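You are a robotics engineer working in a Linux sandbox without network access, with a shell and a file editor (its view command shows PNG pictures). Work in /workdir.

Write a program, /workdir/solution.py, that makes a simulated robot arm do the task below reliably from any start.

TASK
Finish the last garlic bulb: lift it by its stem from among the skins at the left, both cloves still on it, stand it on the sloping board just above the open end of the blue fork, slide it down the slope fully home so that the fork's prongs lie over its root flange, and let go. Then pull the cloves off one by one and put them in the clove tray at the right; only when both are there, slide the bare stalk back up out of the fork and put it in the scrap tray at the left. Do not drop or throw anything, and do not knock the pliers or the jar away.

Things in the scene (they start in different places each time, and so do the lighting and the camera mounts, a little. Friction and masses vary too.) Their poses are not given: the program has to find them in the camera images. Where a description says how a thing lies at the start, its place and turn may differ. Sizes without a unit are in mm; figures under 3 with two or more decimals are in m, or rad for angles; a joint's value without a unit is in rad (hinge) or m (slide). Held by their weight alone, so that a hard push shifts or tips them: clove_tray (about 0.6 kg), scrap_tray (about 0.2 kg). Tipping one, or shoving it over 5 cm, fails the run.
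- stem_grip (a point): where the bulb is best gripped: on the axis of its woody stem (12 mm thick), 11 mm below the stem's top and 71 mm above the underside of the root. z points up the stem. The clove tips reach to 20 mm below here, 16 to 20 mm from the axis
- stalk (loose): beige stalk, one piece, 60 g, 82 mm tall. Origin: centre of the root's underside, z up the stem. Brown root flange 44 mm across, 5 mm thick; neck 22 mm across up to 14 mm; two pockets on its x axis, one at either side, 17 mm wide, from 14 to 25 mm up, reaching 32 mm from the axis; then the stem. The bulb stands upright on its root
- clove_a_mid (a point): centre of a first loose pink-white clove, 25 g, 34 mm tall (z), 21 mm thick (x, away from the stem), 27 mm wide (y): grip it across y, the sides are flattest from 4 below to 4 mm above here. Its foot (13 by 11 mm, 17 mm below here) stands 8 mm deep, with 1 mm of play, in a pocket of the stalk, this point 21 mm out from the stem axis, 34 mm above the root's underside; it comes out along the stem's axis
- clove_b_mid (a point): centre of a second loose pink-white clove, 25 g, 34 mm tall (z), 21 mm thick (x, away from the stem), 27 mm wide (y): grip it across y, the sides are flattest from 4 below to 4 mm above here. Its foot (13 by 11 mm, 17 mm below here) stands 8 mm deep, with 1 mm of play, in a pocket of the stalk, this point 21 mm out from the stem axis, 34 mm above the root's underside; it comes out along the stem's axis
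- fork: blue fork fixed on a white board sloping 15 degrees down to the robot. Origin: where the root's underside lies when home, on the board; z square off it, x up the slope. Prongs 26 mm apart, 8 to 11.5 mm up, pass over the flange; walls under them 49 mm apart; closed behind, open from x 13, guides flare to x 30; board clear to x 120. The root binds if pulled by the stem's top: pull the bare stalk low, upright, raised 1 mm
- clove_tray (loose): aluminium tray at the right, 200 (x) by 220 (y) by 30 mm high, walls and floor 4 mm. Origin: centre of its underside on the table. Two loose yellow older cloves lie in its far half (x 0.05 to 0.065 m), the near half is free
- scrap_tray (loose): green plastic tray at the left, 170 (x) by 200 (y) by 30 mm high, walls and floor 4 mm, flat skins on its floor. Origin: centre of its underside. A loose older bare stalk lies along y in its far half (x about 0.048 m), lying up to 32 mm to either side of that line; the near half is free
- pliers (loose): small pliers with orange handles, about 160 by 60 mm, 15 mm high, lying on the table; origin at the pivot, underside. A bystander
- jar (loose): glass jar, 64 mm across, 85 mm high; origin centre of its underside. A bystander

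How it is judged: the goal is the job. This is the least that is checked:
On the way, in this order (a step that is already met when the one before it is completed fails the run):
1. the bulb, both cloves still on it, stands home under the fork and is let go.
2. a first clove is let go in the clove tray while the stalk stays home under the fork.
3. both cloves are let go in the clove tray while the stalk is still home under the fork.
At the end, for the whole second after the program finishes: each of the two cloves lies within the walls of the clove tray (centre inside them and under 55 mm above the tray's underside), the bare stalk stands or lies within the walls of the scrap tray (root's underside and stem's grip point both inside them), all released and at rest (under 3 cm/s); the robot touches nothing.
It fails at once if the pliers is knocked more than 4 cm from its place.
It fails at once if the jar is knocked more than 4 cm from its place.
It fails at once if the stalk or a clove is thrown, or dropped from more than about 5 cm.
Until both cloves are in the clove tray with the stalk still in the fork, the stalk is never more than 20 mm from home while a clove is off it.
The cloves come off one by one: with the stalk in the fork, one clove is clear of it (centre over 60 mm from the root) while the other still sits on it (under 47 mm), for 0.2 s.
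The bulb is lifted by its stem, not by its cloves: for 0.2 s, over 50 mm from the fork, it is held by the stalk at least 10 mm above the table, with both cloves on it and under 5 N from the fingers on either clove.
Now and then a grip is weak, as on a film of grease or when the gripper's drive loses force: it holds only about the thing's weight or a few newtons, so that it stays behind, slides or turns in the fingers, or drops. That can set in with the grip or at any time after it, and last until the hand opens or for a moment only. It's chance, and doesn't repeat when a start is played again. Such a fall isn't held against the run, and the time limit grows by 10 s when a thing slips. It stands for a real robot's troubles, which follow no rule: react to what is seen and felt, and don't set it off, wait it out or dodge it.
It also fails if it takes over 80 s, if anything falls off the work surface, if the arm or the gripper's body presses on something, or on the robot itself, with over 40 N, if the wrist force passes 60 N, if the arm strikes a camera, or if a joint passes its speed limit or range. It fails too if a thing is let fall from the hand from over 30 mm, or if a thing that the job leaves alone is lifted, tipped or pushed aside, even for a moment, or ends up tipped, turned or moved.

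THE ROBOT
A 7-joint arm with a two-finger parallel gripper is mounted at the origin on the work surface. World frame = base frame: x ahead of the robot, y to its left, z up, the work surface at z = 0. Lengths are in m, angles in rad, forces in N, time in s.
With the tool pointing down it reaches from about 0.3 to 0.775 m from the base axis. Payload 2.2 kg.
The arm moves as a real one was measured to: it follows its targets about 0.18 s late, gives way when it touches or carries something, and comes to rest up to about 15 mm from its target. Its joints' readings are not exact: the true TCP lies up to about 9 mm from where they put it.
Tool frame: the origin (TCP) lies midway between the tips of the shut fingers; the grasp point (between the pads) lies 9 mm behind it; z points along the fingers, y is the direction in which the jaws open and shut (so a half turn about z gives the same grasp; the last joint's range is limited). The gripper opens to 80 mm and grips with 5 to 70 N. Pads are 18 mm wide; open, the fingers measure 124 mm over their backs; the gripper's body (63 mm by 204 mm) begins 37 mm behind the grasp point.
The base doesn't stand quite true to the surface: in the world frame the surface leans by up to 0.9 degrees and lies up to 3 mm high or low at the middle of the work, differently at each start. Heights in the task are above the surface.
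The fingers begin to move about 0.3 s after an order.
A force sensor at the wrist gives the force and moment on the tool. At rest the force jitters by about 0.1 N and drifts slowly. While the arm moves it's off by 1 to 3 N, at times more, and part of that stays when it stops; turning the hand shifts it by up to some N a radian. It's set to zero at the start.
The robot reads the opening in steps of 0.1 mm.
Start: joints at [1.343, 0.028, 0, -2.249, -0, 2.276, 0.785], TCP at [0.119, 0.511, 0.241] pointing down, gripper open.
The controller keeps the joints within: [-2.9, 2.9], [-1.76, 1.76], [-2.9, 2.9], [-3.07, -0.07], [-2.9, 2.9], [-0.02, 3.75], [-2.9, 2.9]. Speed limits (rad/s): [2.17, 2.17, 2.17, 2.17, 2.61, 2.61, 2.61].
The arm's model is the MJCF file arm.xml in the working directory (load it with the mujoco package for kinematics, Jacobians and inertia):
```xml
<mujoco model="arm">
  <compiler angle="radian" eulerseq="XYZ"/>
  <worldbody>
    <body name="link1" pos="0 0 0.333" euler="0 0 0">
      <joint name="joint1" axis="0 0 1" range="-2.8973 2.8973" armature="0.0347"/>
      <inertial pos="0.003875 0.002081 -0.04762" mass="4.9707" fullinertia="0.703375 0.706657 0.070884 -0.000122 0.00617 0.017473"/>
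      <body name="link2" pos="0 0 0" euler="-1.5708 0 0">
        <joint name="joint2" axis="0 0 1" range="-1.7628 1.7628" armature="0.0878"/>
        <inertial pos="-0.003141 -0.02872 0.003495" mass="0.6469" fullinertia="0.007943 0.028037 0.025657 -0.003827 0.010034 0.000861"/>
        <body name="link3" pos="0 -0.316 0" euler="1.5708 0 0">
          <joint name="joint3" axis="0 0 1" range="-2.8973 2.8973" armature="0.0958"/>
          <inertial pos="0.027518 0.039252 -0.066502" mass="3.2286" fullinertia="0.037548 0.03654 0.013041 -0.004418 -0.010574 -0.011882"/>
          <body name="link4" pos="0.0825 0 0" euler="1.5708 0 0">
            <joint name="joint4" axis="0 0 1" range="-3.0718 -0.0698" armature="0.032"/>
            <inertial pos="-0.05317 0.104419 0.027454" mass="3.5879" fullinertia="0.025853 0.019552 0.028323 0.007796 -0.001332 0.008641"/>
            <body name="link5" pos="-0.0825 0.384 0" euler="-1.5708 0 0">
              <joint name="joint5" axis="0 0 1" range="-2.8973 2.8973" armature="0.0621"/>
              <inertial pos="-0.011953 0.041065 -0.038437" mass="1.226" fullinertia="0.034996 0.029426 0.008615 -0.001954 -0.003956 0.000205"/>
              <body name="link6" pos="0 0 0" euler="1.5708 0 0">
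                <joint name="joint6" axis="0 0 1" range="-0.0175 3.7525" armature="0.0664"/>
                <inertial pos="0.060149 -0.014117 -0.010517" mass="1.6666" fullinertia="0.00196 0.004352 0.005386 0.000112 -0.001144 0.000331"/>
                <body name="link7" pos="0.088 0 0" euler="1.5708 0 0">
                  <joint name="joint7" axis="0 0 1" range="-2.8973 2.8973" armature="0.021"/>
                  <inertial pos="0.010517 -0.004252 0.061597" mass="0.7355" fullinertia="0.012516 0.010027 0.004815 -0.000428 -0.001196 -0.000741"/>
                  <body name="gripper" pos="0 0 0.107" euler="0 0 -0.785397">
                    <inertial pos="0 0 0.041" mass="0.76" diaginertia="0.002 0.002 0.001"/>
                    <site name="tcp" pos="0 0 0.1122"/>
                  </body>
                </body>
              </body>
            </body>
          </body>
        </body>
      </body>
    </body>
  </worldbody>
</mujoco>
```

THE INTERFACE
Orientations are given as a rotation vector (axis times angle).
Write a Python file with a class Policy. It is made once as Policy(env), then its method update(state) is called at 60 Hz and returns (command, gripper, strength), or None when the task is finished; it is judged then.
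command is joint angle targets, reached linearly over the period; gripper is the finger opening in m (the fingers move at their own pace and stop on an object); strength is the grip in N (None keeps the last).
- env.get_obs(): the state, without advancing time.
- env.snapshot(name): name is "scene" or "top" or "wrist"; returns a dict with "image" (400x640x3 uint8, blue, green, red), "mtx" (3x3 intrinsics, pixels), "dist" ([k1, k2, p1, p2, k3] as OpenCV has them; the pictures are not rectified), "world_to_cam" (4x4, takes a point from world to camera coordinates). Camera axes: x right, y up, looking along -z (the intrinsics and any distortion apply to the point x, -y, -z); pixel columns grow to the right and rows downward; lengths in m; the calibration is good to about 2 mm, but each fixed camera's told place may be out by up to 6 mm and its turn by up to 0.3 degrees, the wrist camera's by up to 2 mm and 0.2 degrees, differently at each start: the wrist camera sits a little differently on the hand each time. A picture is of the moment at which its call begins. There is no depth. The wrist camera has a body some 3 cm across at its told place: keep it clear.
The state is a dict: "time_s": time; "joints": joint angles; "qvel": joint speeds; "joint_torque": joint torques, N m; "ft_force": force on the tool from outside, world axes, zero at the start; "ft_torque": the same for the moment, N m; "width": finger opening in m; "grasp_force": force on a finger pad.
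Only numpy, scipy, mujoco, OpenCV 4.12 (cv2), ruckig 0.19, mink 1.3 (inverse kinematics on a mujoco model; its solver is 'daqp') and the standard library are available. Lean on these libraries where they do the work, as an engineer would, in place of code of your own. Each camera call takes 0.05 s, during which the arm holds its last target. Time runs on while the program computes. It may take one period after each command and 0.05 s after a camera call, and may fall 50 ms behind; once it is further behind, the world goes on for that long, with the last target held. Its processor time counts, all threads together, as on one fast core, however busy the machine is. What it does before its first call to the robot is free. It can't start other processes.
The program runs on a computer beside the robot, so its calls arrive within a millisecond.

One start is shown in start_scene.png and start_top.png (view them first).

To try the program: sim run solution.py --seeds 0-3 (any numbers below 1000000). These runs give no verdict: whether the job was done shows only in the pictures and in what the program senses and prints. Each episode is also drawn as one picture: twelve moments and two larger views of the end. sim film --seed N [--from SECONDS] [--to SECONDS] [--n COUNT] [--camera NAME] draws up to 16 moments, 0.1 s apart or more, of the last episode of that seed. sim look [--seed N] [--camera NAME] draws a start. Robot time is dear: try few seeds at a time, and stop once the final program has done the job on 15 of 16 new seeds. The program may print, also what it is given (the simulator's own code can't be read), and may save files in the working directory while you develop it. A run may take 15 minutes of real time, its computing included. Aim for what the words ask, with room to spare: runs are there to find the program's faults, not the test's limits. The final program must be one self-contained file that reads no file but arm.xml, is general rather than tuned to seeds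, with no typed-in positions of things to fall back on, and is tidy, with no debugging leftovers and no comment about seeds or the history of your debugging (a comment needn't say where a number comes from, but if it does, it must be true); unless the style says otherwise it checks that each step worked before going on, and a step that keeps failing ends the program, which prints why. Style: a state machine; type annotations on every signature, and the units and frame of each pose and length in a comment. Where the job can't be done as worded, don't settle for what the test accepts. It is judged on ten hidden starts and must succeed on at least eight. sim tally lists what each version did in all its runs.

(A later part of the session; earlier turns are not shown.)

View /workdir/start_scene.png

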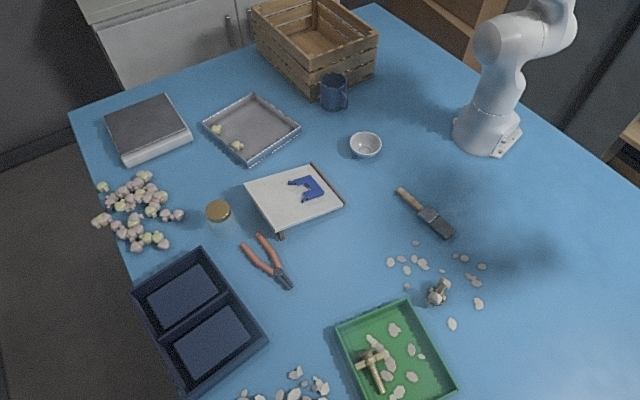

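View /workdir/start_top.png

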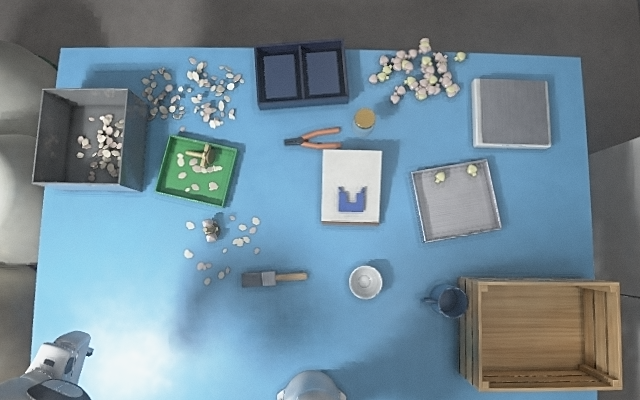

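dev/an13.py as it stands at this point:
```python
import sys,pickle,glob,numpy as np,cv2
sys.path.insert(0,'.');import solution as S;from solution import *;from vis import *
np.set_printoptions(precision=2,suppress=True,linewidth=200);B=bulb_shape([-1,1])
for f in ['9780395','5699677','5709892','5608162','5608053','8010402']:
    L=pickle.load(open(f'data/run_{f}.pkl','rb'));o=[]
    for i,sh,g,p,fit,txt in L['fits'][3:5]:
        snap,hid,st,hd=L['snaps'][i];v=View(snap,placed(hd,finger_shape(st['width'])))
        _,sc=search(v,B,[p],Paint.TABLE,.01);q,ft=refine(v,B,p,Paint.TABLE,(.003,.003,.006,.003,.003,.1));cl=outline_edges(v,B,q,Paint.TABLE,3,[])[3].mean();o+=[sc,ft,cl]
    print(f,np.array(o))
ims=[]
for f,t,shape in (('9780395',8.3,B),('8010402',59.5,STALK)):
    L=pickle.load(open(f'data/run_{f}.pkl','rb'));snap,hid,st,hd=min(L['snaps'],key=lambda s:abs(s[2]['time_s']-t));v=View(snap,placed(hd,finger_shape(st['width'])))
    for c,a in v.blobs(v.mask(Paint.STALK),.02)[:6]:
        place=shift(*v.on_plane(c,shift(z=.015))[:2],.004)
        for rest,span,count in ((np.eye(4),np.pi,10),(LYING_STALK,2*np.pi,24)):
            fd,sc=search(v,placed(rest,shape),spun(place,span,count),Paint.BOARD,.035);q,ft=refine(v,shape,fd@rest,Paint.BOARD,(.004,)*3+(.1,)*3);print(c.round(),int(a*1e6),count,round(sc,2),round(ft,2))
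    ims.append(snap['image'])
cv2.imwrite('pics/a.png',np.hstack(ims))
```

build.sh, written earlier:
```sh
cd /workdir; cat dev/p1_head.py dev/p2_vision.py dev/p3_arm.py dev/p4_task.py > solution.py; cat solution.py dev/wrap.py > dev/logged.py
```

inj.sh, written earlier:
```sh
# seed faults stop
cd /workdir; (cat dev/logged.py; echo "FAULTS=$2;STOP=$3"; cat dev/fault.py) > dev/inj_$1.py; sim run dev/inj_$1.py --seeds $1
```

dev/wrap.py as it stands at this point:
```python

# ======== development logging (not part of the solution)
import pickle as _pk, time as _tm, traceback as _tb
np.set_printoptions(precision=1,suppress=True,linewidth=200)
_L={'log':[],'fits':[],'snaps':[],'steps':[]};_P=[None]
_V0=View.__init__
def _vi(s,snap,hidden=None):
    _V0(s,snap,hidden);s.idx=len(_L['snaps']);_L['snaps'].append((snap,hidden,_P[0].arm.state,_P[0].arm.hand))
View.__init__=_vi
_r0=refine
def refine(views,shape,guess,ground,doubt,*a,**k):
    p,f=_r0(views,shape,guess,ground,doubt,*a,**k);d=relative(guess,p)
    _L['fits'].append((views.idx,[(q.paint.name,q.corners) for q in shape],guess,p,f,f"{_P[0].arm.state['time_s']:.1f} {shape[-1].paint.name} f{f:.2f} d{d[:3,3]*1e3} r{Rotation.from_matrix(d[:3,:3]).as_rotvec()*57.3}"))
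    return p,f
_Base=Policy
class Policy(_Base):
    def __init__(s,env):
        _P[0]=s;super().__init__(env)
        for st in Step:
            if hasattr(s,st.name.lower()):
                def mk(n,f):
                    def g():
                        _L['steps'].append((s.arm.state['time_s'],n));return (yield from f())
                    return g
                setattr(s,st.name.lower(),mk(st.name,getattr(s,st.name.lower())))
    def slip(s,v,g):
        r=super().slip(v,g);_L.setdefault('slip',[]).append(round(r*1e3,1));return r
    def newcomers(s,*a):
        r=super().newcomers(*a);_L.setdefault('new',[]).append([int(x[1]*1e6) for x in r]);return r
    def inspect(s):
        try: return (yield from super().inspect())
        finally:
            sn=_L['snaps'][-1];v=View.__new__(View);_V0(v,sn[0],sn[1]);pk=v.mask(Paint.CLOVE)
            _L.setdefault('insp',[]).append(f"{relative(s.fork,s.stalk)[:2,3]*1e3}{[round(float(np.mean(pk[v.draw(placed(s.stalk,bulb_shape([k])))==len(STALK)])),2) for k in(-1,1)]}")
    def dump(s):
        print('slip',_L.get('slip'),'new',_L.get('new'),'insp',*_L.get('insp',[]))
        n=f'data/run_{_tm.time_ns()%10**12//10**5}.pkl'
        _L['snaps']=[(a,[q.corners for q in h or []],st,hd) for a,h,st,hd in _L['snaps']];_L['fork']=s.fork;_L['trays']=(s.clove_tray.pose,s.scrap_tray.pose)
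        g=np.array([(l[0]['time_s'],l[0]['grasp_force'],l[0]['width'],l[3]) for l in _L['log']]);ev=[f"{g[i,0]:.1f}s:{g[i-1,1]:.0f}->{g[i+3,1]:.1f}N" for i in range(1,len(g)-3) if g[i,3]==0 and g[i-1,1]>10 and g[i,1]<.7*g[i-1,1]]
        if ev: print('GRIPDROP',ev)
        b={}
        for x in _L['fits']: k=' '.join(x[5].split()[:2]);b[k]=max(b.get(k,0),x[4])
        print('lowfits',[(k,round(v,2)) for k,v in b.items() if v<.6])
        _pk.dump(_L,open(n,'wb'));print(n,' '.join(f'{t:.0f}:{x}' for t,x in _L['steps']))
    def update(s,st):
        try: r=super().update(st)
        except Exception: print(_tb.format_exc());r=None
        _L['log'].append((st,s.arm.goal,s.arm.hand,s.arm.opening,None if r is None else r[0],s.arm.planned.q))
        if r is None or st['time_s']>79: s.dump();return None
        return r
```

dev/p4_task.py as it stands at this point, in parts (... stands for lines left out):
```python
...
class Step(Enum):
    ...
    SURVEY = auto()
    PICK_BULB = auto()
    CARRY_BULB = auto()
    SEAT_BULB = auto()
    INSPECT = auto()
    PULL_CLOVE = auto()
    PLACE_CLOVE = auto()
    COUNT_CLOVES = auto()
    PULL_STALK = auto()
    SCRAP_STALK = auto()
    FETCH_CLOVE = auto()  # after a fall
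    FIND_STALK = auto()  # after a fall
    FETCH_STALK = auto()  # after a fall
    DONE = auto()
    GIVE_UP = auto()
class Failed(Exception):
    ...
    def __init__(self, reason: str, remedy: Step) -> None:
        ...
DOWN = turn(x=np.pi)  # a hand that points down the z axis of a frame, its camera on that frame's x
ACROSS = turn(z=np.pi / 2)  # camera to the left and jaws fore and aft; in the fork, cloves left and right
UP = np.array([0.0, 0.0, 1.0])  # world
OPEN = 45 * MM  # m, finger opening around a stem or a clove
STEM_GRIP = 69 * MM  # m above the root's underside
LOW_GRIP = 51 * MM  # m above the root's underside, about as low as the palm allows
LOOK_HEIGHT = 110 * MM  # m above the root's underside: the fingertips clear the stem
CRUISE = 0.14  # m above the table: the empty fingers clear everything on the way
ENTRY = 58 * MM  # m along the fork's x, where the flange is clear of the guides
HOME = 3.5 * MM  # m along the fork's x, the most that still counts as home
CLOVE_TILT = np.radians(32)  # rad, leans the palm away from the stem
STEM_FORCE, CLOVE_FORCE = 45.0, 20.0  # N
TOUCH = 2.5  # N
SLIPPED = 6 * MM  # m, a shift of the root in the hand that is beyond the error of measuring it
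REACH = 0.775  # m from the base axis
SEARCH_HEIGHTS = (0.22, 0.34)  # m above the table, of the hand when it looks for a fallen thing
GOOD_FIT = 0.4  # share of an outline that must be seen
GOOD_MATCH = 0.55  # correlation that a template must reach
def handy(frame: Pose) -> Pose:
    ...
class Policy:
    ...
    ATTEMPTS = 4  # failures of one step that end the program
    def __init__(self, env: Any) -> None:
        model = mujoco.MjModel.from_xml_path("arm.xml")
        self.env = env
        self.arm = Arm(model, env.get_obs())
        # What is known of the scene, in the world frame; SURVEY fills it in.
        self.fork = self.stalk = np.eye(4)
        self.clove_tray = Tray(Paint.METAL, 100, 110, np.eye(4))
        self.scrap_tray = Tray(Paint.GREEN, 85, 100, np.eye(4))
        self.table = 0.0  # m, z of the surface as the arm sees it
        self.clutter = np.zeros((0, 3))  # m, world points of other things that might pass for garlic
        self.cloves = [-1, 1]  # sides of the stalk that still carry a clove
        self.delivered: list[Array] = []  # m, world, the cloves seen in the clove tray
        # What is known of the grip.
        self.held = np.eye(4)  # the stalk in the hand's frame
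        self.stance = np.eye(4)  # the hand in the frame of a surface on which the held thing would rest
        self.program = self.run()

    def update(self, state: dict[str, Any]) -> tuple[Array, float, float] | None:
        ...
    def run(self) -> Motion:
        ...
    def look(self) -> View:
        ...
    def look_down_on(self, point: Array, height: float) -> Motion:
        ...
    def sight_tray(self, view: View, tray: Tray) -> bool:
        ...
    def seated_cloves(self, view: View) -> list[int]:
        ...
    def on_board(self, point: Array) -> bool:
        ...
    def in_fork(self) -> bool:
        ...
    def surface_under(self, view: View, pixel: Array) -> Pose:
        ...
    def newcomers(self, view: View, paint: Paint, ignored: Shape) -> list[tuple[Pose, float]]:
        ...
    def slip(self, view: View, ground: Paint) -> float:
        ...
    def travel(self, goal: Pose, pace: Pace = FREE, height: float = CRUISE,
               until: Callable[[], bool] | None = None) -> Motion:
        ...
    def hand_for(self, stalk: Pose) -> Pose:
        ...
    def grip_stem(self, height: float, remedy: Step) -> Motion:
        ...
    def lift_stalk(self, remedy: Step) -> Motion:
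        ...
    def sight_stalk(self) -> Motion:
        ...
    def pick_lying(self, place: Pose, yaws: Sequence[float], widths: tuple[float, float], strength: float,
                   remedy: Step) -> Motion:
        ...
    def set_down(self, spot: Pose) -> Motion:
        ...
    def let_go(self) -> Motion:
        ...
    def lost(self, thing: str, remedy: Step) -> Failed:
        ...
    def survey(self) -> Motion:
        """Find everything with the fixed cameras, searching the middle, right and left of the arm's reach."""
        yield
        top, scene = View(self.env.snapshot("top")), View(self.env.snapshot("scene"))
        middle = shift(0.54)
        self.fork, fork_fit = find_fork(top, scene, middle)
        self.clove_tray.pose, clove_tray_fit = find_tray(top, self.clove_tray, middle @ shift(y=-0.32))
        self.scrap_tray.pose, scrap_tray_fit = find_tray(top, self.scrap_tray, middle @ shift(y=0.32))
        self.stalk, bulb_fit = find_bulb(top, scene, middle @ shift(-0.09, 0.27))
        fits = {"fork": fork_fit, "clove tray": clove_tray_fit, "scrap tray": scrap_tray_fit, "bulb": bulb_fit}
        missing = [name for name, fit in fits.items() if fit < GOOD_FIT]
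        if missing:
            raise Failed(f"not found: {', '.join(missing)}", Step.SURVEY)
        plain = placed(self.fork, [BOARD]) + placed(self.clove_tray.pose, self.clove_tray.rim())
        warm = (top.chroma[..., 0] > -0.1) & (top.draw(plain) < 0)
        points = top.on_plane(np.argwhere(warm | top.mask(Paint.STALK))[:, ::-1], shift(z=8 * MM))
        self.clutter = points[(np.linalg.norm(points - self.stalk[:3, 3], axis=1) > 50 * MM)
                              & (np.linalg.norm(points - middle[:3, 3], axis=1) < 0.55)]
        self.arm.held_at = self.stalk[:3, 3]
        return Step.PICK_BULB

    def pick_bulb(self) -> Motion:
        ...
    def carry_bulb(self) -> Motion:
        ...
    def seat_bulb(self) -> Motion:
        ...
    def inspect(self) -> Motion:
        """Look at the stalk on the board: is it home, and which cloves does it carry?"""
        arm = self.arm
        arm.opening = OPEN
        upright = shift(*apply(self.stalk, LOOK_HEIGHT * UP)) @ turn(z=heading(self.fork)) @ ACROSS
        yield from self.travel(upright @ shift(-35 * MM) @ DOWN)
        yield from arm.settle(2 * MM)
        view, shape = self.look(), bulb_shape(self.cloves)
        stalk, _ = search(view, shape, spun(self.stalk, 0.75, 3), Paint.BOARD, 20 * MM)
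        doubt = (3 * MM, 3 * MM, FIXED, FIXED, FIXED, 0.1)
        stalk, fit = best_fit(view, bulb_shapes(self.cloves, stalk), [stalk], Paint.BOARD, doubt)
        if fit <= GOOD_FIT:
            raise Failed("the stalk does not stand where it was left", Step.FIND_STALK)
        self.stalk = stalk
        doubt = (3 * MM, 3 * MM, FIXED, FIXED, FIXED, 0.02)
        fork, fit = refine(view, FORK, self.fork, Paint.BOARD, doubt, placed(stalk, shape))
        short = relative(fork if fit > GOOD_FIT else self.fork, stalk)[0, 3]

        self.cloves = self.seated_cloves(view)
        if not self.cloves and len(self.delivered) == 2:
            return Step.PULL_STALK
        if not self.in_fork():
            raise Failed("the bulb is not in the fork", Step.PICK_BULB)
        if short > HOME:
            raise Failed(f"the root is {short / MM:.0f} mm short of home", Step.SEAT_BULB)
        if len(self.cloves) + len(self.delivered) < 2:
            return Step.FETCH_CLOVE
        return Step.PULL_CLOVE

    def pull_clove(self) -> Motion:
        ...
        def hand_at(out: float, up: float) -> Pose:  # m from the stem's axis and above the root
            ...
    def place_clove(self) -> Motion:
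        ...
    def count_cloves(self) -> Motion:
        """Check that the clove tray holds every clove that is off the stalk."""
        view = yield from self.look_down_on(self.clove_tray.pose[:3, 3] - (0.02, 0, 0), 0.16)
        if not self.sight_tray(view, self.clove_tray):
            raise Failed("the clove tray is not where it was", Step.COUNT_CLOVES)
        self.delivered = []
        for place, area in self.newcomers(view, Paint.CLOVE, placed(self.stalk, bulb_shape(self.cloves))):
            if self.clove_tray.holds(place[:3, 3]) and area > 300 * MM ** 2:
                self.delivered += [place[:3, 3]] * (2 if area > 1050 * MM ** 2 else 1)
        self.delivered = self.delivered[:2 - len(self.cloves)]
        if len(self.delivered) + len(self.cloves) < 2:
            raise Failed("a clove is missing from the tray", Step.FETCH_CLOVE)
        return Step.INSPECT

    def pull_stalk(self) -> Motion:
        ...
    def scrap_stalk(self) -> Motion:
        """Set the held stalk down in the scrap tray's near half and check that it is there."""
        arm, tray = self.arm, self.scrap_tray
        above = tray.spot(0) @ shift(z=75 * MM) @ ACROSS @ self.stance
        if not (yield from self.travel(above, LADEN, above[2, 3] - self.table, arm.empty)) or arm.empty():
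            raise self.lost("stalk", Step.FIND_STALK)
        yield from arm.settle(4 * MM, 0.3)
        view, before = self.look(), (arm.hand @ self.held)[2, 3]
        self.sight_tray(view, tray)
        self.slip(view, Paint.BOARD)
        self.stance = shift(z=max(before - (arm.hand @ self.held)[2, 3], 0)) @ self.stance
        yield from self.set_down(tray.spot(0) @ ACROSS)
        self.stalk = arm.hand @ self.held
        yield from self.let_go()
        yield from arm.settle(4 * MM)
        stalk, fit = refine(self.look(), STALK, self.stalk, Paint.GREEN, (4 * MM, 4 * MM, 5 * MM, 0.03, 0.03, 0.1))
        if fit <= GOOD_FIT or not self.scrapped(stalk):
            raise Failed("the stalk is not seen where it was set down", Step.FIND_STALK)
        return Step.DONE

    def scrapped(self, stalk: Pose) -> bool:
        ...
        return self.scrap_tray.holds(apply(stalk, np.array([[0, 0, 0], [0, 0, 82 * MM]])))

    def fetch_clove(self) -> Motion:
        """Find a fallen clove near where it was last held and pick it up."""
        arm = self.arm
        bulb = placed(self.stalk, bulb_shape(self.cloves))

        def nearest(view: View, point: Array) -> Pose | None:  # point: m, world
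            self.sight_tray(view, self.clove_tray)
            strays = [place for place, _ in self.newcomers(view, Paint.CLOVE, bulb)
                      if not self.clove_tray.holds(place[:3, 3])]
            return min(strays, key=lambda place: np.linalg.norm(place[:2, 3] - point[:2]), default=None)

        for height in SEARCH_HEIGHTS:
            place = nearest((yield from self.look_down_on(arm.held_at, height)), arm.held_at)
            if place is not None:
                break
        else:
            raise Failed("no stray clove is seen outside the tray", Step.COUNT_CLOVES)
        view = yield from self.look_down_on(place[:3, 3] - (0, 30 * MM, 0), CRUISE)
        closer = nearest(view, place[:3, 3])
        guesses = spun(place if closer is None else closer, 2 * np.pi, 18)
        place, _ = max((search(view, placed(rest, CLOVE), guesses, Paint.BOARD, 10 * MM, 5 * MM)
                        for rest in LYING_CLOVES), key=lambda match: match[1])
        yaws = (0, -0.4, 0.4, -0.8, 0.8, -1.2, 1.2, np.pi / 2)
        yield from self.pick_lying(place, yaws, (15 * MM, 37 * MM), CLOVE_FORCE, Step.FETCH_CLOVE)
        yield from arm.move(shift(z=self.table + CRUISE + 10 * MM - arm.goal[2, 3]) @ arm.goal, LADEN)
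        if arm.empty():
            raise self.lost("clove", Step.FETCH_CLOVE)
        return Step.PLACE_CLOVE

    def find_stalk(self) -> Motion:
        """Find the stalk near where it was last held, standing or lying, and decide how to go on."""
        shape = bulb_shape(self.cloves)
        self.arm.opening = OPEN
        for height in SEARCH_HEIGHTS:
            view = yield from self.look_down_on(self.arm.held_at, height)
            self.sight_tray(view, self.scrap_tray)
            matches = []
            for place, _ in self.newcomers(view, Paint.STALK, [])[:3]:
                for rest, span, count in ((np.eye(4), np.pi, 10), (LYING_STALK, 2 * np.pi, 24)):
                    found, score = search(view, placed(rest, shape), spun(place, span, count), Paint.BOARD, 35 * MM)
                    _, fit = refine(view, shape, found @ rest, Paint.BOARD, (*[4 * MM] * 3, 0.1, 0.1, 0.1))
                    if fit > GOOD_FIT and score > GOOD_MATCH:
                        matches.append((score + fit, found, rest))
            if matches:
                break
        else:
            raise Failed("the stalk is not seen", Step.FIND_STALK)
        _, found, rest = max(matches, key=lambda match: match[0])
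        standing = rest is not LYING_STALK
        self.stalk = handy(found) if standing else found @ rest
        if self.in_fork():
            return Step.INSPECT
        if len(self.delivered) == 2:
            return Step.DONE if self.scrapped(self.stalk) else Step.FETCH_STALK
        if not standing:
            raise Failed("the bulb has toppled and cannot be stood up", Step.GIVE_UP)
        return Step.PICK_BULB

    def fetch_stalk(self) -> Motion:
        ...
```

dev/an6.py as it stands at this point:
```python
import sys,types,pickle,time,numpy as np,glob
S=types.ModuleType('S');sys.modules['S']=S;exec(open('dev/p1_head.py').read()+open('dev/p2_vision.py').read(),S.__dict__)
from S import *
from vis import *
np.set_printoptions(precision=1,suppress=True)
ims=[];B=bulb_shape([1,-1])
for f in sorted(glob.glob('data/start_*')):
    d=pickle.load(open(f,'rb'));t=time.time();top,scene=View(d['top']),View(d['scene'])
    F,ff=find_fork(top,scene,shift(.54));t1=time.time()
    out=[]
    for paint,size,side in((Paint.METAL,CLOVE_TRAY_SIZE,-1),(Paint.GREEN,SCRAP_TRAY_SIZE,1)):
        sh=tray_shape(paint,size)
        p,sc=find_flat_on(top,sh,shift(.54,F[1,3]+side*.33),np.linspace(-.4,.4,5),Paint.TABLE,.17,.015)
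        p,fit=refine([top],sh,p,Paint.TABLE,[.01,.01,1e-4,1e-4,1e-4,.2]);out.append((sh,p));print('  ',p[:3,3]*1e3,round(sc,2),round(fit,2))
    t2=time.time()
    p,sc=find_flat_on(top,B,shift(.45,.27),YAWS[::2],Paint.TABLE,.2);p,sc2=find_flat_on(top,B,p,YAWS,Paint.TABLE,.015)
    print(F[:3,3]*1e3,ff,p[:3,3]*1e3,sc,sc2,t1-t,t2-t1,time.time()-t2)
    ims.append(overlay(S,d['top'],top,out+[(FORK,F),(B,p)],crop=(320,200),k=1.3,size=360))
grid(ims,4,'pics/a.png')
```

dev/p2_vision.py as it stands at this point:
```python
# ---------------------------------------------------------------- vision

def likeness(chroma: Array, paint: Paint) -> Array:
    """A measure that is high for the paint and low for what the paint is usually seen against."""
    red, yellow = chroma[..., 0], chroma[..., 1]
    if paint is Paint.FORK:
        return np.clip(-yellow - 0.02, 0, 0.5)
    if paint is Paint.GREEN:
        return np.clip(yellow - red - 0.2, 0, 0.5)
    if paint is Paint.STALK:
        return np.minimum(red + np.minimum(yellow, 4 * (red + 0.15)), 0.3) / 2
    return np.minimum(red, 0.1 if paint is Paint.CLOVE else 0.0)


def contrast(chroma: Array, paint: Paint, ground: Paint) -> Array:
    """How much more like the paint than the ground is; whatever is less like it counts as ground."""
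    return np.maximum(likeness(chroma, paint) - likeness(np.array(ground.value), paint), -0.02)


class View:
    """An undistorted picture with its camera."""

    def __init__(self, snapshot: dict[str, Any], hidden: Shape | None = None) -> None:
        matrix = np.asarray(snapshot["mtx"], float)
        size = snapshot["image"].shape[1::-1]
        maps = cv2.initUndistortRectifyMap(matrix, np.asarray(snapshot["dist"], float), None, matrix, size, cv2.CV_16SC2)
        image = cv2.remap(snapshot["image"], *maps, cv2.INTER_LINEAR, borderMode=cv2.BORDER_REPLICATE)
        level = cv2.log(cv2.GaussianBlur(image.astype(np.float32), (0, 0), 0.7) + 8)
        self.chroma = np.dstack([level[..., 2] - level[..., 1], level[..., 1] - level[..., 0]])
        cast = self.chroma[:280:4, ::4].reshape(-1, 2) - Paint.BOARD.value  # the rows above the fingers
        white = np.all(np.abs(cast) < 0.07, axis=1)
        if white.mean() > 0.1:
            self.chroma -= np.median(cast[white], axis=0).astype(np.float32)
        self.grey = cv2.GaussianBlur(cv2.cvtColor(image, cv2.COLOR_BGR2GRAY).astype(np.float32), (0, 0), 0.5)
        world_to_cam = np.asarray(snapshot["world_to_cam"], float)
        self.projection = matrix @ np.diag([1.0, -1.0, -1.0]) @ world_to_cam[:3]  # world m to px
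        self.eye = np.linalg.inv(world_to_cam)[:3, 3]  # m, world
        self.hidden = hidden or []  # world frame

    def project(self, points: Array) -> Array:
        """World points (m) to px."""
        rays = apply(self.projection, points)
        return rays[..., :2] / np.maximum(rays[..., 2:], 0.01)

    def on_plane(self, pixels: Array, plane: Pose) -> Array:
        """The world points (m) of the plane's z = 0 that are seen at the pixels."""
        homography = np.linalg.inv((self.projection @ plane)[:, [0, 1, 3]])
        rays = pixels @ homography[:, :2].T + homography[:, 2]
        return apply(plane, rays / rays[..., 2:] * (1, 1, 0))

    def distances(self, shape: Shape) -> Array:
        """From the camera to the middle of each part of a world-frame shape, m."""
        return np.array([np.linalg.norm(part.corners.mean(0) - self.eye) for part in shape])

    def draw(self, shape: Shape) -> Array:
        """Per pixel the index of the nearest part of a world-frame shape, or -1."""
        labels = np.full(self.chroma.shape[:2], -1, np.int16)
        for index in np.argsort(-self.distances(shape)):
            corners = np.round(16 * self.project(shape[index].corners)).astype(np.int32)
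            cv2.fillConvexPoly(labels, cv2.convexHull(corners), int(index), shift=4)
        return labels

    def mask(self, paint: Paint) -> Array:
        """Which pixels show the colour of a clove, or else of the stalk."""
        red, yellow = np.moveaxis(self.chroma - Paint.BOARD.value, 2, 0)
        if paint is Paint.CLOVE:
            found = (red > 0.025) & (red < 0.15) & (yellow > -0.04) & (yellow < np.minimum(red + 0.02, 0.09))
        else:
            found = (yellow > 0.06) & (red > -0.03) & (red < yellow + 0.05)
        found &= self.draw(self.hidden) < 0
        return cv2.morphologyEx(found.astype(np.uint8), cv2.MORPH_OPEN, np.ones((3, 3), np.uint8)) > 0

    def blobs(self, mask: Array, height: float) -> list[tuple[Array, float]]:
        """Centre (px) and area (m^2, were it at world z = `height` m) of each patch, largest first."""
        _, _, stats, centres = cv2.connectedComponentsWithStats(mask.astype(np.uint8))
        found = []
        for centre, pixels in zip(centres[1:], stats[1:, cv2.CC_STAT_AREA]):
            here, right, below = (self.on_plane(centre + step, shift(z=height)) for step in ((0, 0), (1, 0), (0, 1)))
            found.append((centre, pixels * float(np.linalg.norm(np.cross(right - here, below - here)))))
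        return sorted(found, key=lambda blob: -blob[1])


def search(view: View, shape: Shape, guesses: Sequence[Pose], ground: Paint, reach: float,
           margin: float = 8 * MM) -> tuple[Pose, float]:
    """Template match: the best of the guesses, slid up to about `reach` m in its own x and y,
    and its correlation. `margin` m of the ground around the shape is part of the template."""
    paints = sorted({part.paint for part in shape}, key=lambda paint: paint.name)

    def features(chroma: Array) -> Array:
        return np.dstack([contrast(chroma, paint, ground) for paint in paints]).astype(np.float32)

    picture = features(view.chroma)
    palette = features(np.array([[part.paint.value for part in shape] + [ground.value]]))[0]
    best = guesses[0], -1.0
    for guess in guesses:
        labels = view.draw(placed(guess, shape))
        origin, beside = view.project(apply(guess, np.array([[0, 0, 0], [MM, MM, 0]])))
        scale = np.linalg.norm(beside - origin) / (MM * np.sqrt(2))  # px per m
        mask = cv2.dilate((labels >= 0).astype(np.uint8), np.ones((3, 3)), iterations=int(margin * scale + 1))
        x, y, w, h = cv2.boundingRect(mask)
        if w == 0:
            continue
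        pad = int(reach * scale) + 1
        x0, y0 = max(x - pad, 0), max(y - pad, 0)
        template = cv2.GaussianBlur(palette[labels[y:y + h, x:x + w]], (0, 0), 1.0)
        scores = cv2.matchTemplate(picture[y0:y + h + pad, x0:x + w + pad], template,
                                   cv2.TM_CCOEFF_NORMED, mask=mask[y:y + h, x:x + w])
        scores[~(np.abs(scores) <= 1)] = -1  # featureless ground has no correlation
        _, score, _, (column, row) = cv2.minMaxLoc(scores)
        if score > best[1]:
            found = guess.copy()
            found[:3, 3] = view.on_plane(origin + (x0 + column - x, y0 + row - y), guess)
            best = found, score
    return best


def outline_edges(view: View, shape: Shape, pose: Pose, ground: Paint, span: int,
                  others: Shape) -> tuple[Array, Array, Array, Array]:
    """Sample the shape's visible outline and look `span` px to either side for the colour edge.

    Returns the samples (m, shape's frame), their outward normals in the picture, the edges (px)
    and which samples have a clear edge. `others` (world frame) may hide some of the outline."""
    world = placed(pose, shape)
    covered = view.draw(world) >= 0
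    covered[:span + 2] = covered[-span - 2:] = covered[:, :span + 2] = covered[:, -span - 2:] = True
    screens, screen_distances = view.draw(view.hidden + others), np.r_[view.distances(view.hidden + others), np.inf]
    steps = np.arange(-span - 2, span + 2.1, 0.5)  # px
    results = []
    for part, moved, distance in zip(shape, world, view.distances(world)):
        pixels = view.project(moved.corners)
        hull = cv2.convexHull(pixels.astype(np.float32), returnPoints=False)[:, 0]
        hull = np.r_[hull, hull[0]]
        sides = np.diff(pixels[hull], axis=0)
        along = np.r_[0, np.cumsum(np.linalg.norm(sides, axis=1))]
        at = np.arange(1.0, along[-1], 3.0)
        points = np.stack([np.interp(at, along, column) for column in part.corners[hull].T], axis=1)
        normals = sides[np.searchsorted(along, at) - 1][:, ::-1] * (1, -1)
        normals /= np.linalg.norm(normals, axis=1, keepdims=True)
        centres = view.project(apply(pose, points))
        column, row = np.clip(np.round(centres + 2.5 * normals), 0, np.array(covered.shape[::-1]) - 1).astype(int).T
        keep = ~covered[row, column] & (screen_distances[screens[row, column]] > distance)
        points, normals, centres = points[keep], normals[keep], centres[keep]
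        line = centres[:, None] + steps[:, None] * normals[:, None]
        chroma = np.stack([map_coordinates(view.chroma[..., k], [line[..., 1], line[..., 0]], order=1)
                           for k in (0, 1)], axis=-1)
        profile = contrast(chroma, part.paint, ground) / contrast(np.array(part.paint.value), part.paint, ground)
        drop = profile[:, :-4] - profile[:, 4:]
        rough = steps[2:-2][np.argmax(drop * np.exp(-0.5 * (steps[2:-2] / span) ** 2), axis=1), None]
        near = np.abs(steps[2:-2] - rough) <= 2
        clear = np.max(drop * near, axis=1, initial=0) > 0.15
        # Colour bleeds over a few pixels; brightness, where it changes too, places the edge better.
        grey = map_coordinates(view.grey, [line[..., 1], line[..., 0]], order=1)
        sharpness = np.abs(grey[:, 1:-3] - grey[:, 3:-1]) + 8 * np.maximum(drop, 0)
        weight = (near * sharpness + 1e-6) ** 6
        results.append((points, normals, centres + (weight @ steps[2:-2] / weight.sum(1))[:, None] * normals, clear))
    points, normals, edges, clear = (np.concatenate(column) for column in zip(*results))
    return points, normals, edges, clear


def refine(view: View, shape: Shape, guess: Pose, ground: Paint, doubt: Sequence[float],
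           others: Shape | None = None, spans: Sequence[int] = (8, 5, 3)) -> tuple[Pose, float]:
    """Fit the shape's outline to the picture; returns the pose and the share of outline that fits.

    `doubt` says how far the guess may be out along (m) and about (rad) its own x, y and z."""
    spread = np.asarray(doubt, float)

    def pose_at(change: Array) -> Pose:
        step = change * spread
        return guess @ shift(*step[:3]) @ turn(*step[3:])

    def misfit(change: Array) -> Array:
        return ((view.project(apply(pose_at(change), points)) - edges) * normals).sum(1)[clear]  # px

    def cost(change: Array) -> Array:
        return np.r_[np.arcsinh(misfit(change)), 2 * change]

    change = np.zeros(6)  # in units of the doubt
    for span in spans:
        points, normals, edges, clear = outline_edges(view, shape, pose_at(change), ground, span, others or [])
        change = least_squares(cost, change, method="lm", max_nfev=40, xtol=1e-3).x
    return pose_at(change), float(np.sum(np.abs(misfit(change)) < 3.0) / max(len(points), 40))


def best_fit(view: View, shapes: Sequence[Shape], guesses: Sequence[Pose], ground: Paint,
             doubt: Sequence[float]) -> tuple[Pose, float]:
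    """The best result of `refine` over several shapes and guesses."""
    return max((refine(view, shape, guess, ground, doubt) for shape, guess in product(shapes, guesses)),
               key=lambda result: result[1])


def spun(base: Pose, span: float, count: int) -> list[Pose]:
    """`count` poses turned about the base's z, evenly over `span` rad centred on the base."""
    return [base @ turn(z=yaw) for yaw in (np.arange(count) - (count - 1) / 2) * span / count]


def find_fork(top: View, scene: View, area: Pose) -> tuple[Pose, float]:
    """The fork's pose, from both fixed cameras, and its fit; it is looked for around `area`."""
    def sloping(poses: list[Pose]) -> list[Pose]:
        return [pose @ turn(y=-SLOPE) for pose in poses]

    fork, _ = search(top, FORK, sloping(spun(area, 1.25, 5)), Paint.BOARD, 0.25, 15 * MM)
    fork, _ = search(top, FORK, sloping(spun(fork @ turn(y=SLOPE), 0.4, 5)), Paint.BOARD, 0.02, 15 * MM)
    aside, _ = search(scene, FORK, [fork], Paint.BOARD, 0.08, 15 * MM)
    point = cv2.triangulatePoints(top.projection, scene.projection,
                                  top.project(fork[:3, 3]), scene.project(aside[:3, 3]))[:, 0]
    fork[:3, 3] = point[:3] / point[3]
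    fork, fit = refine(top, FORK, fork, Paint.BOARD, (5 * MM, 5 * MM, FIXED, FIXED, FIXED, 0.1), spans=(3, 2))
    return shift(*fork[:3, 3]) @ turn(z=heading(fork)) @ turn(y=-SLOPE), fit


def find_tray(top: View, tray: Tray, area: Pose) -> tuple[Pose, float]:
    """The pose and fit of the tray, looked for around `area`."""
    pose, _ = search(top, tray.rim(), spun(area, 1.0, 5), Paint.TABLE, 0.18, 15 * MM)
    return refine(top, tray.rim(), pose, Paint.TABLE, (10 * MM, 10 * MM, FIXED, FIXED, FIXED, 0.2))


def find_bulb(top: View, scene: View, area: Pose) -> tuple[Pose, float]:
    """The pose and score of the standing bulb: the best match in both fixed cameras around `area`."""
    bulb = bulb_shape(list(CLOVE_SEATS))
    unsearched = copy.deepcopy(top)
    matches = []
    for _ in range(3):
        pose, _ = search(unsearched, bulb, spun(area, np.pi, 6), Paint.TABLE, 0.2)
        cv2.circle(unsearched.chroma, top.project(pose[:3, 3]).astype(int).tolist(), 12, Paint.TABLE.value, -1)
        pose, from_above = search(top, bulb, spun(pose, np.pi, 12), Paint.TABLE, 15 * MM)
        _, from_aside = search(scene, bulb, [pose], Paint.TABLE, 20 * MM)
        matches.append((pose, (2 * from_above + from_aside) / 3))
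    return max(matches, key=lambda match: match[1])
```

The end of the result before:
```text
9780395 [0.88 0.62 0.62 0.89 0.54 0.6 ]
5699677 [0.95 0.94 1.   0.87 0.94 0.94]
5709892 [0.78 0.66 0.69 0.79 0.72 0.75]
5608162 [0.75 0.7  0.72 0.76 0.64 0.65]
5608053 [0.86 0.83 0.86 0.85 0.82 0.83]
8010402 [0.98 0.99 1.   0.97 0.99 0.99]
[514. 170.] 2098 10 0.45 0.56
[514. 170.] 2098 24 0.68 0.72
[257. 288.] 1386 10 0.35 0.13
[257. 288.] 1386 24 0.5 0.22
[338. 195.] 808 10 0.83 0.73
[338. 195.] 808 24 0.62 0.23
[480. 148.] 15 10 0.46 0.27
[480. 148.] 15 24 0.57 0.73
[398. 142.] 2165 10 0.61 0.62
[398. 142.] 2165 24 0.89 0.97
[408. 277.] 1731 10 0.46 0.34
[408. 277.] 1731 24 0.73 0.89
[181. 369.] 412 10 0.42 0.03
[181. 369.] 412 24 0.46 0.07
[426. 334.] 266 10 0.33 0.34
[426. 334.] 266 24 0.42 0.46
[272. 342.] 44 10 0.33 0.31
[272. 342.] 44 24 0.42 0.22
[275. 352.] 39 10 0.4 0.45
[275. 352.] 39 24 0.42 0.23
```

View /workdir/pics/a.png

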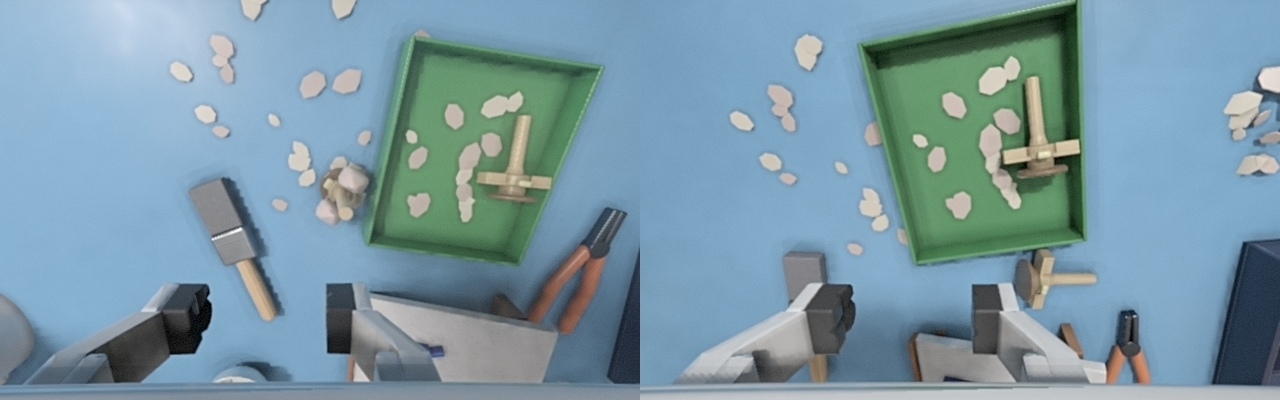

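```bash
cd /workdir; python - <<'E'
p='dev/p4_task.py';s=open(p).read()
def rep(a,b):
    global s
    assert a in s,a
    s=s.replace(a,b)
def between(a,b,new):
    global s
    i=s.index(a);j=s.index(b,i);s=s[:i]+new+s[j:]
between("    def newcomers","    def slip",'''    def patches(self, view: View, mask: Array) -> list[tuple[Pose, float]]:
        """The surface under, and the area (m^2) of, each sizeable patch of the mask that is within reach;
        those nearest to where the fingers last held something come first."""
        found = [(self.surface_under(view, centre), area)
                 for centre, area in view.blobs(mask, self.table + 20 * MM) if 250 < area / MM ** 2 < 5000]
        found = [(place, area) for place, area in found if np.linalg.norm(place[:2, 3]) < REACH]
        return sorted(found, key=lambda patch: np.linalg.norm(patch[0][:2, 3] - self.arm.held_at[:2]))

    def loose_cloves(self, view: View) -> list[tuple[Pose, float]]:
        """The `patches` of clove colour that are off the stalk and were not there from the start."""
        known = view.draw(placed(self.stalk, bulb_shape(self.cloves)) + placed(self.fork, [BOARD_LIP])) >= 0
        pink = view.mask(Paint.CLOVE) & (cv2.dilate(known.astype(np.uint8), np.ones((7, 7), np.uint8)) == 0)
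        return [(place, area) for place, area in self.patches(view, pink)
                if np.all(np.linalg.norm(self.clutter[:, :2] - place[:2, 3], axis=1) > 12 * MM)]

''')
rep("other things that might pass for garlic","skins and other things that might pass for a clove")
between("        warm = (top.chroma","        self.arm.held_at = self.stalk",'''        elsewhere = cv2.erode((top.draw(plain) < 0).astype(np.uint8), np.ones((11, 11), np.uint8)) > 0
        points = top.on_plane(np.argwhere(elsewhere & (top.chroma[..., 0] > -0.1))[:, ::-1], shift(z=5 * MM))
        self.clutter = points[np.linalg.norm(points - self.stalk[:3, 3], axis=1) > 40 * MM]
''')
rep("self.newcomers(view, Paint.CLOVE, placed(self.stalk, bulb_shape(self.cloves)))","self.loose_cloves(view)")
rep(" and area > 300 * MM ** 2:",":")
between("        bulb = placed(self.stalk, bulb_shape(self.cloves))\n\n        def nearest","        for height in SEARCH",'''
        def nearest(view: View, point: Array) -> Pose | None:  # point: m, world
            self.sight_tray(view, self.clove_tray)
            strays = [place for place, _ in self.loose_cloves(view) if not self.clove_tray.holds(place[:3, 3])]
            return min(strays, key=lambda place: np.linalg.norm(place[:2, 3] - point[:2]), default=None)

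''')
rep("self.newcomers(view, Paint.STALK, [])[:3]","self.patches(view, view.mask(Paint.STALK))[:3]")
rep("                    if fit > GOOD_FIT and score > GOOD_MATCH:\n","""                    older = tray.holds(found[:3, 3]) and relative(tray.pose, found)[0, 3] > 20 * MM
                    if fit > GOOD_FIT and score > GOOD_MATCH and not older:
""")
rep("        shape = bulb_shape(self.cloves)\n        self.arm.opening = OPEN\n","        shape, tray = bulb_shape(self.cloves), self.scrap_tray\n        self.arm.opening = OPEN\n")
rep("            self.sight_tray(view, self.scrap_tray)\n            matches","            self.sight_tray(view, tray)\n            matches")
rep("spun(self.stalk, 0.75, 3), Paint.BOARD, 20 * MM)","spun(self.stalk, 1.25, 5), Paint.BOARD, 60 * MM)")
open(p,'w').write(s)
p='dev/p2_vision.py';s=open(p).read()
rep("""        profile = contrast(chroma, part.paint, ground) / contrast(np.array(part.paint.value), part.paint, ground)
""","""        full = contrast(np.array(part.paint.value), part.paint, ground)
        profile = contrast(chroma, part.paint, ground) / full
""")
rep("initial=0) > 0.15","initial=0) > min(0.15, 0.03 / full)")
rep("of each patch, largest first.","of each patch of the mask.")
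rep("return sorted(found, key=lambda blob: -blob[1])","return found")
rep("""            here, right, below = (self.on_plane(centre + step, shift(z=height)) for step in ((0, 0), (1, 0), (0, 1)))
""","""            here, right, below = self.on_plane(centre + ((0, 0), (1, 0), (0, 1)), shift(z=height))
""")
open(p,'w').write(s)
E
sed -i 's/def newcomers(s/def patches(s/; s/super().newcomers/super().patches/' dev/wrap.py; sh dev/build.sh; python dev/an13.py | head -6
sh dev/inj.sh 1 "[('CARRY_BULB',0,1.2,.3,.02),('PULL_CLOVE',0,4.0,.3,.035)]" "('PULL_CLOVE',1)" &
sh dev/inj.sh 3 "[('PULL_CLOVE',0,4.0,.3,.035),('PULL_STALK',0,4.0,.3,.02)]" None 0.022; wait
```

```text
9780395 [0.88 0.96 0.97 0.89 0.95 0.99]
5699677 [0.95 0.94 1.   0.87 1.   1.  ]
5709892 [0.78 0.85 0.89 0.79 0.9  0.9 ]
5608162 [0.75 0.89 0.89 0.76 0.86 0.9 ]
5608053 [0.86 0.92 0.99 0.85 0.91 1.  ]
8010402 [0.98 0.99 1.   0.97 1.   1.  ]
seed 3: ran (32.39 s, 1.51 s of it while the program computed)
  peaks (forces smoothed over 0.04 s; joint_speed as a share of its limit): {'wrist_N': 3.17, 'joint_speed': 0.56}
  printed:
    21.2 s: PULL_CLOVE failed: the clove slipped out of the fingers
    24.4 s: FETCH_CLOVE failed: it lies where the fingers cannot get at it
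    26.6 s: FETCH_CLOVE failed: it lies where the fingers cannot get at it
    28.7 s: FETCH_CLOVE failed: it lies where the fingers cannot get at it
    30.8 s: FETCH_CLOVE failed: it lies where the fingers cannot get at it
    Giving up in FETCH_CLOVE: it lies where the fingers cannot get at it
    slip [2.5, 1.2, 1.1] new [[488], [488], [486], [491], [489], [486], [484], [490]] insp [-2.5 -2.4][0.88, 0.92] [-3.  -2.1][0.04, 0.88]
    GRIPDROP ['20.4s:20->0.0N']
    lowfits []
    data/run_1160303.pkl 0:SURVEY 0:PICK_BULB 6:CARRY_BULB 12:SEAT_BULB 15:INSPECT 16:PULL_CLOVE 21:INSPECT 22:FETCH_CLOVE 24:FETCH_CLOVE 27:FETCH_CLOVE 29:FETCH_CLOVE
seed 3 drawn, picture: /workdir/pics/film_20_3.png
1 run
seed 1: ran (46.24 s, 2.49 s of it while the program computed)
  peaks (forces smoothed over 0.04 s; joint_speed as a share of its limit): {'wrist_N': 5.22, 'joint_speed': 0.56}
  printed:
    7.1 s: PICK_BULB failed: the stem is not held firmly
    13.2 s: CARRY_BULB failed: the bulb slipped out of the fingers
    34.4 s: PULL_CLOVE failed: the clove slipped out of the fingers
    37.8 s: FETCH_CLOVE failed: it lies where the fingers cannot get at it
    40.1 s: FETCH_CLOVE failed: it lies where the fingers cannot get at it
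    42.4 s: FETCH_CLOVE failed: it lies where the fingers cannot get at it
    44.7 s: FETCH_CLOVE failed: it lies where the fingers cannot get at it
    Giving up in FETCH_CLOVE: it lies where the fingers cannot get at it
    slip [0.2, 0.8, 0.8, 1.0] new [[805, 1366, 2047], [571], [517], [581], [518], [589], [519], [581], [520]] insp [-1.2 -2.4][0.84, 0.93] [-1.7 -2.4][0.05, 0.95]
    GRIPDROP ['12.3s:45->0.0N', '33.6s:20->0.0N']
    lowfits []
    data/run_1283817.pkl 0:SURVEY 0:PICK_BULB 7:PICK_BULB 11:CARRY_BULB 13:FIND_STALK 14:PICK_BULB 20:CARRY_BULB 24:SEAT_BULB 28:INSPECT 29:PULL_CLOVE 34:INSPECT 36:FETCH_CLOVE 38:FETCH_CLOVE 40:FETCH_CLOVE 42:FETCH_CLOVE
seed 1 drawn, picture: /workdir/pics/film_21_1.png
1 run
```

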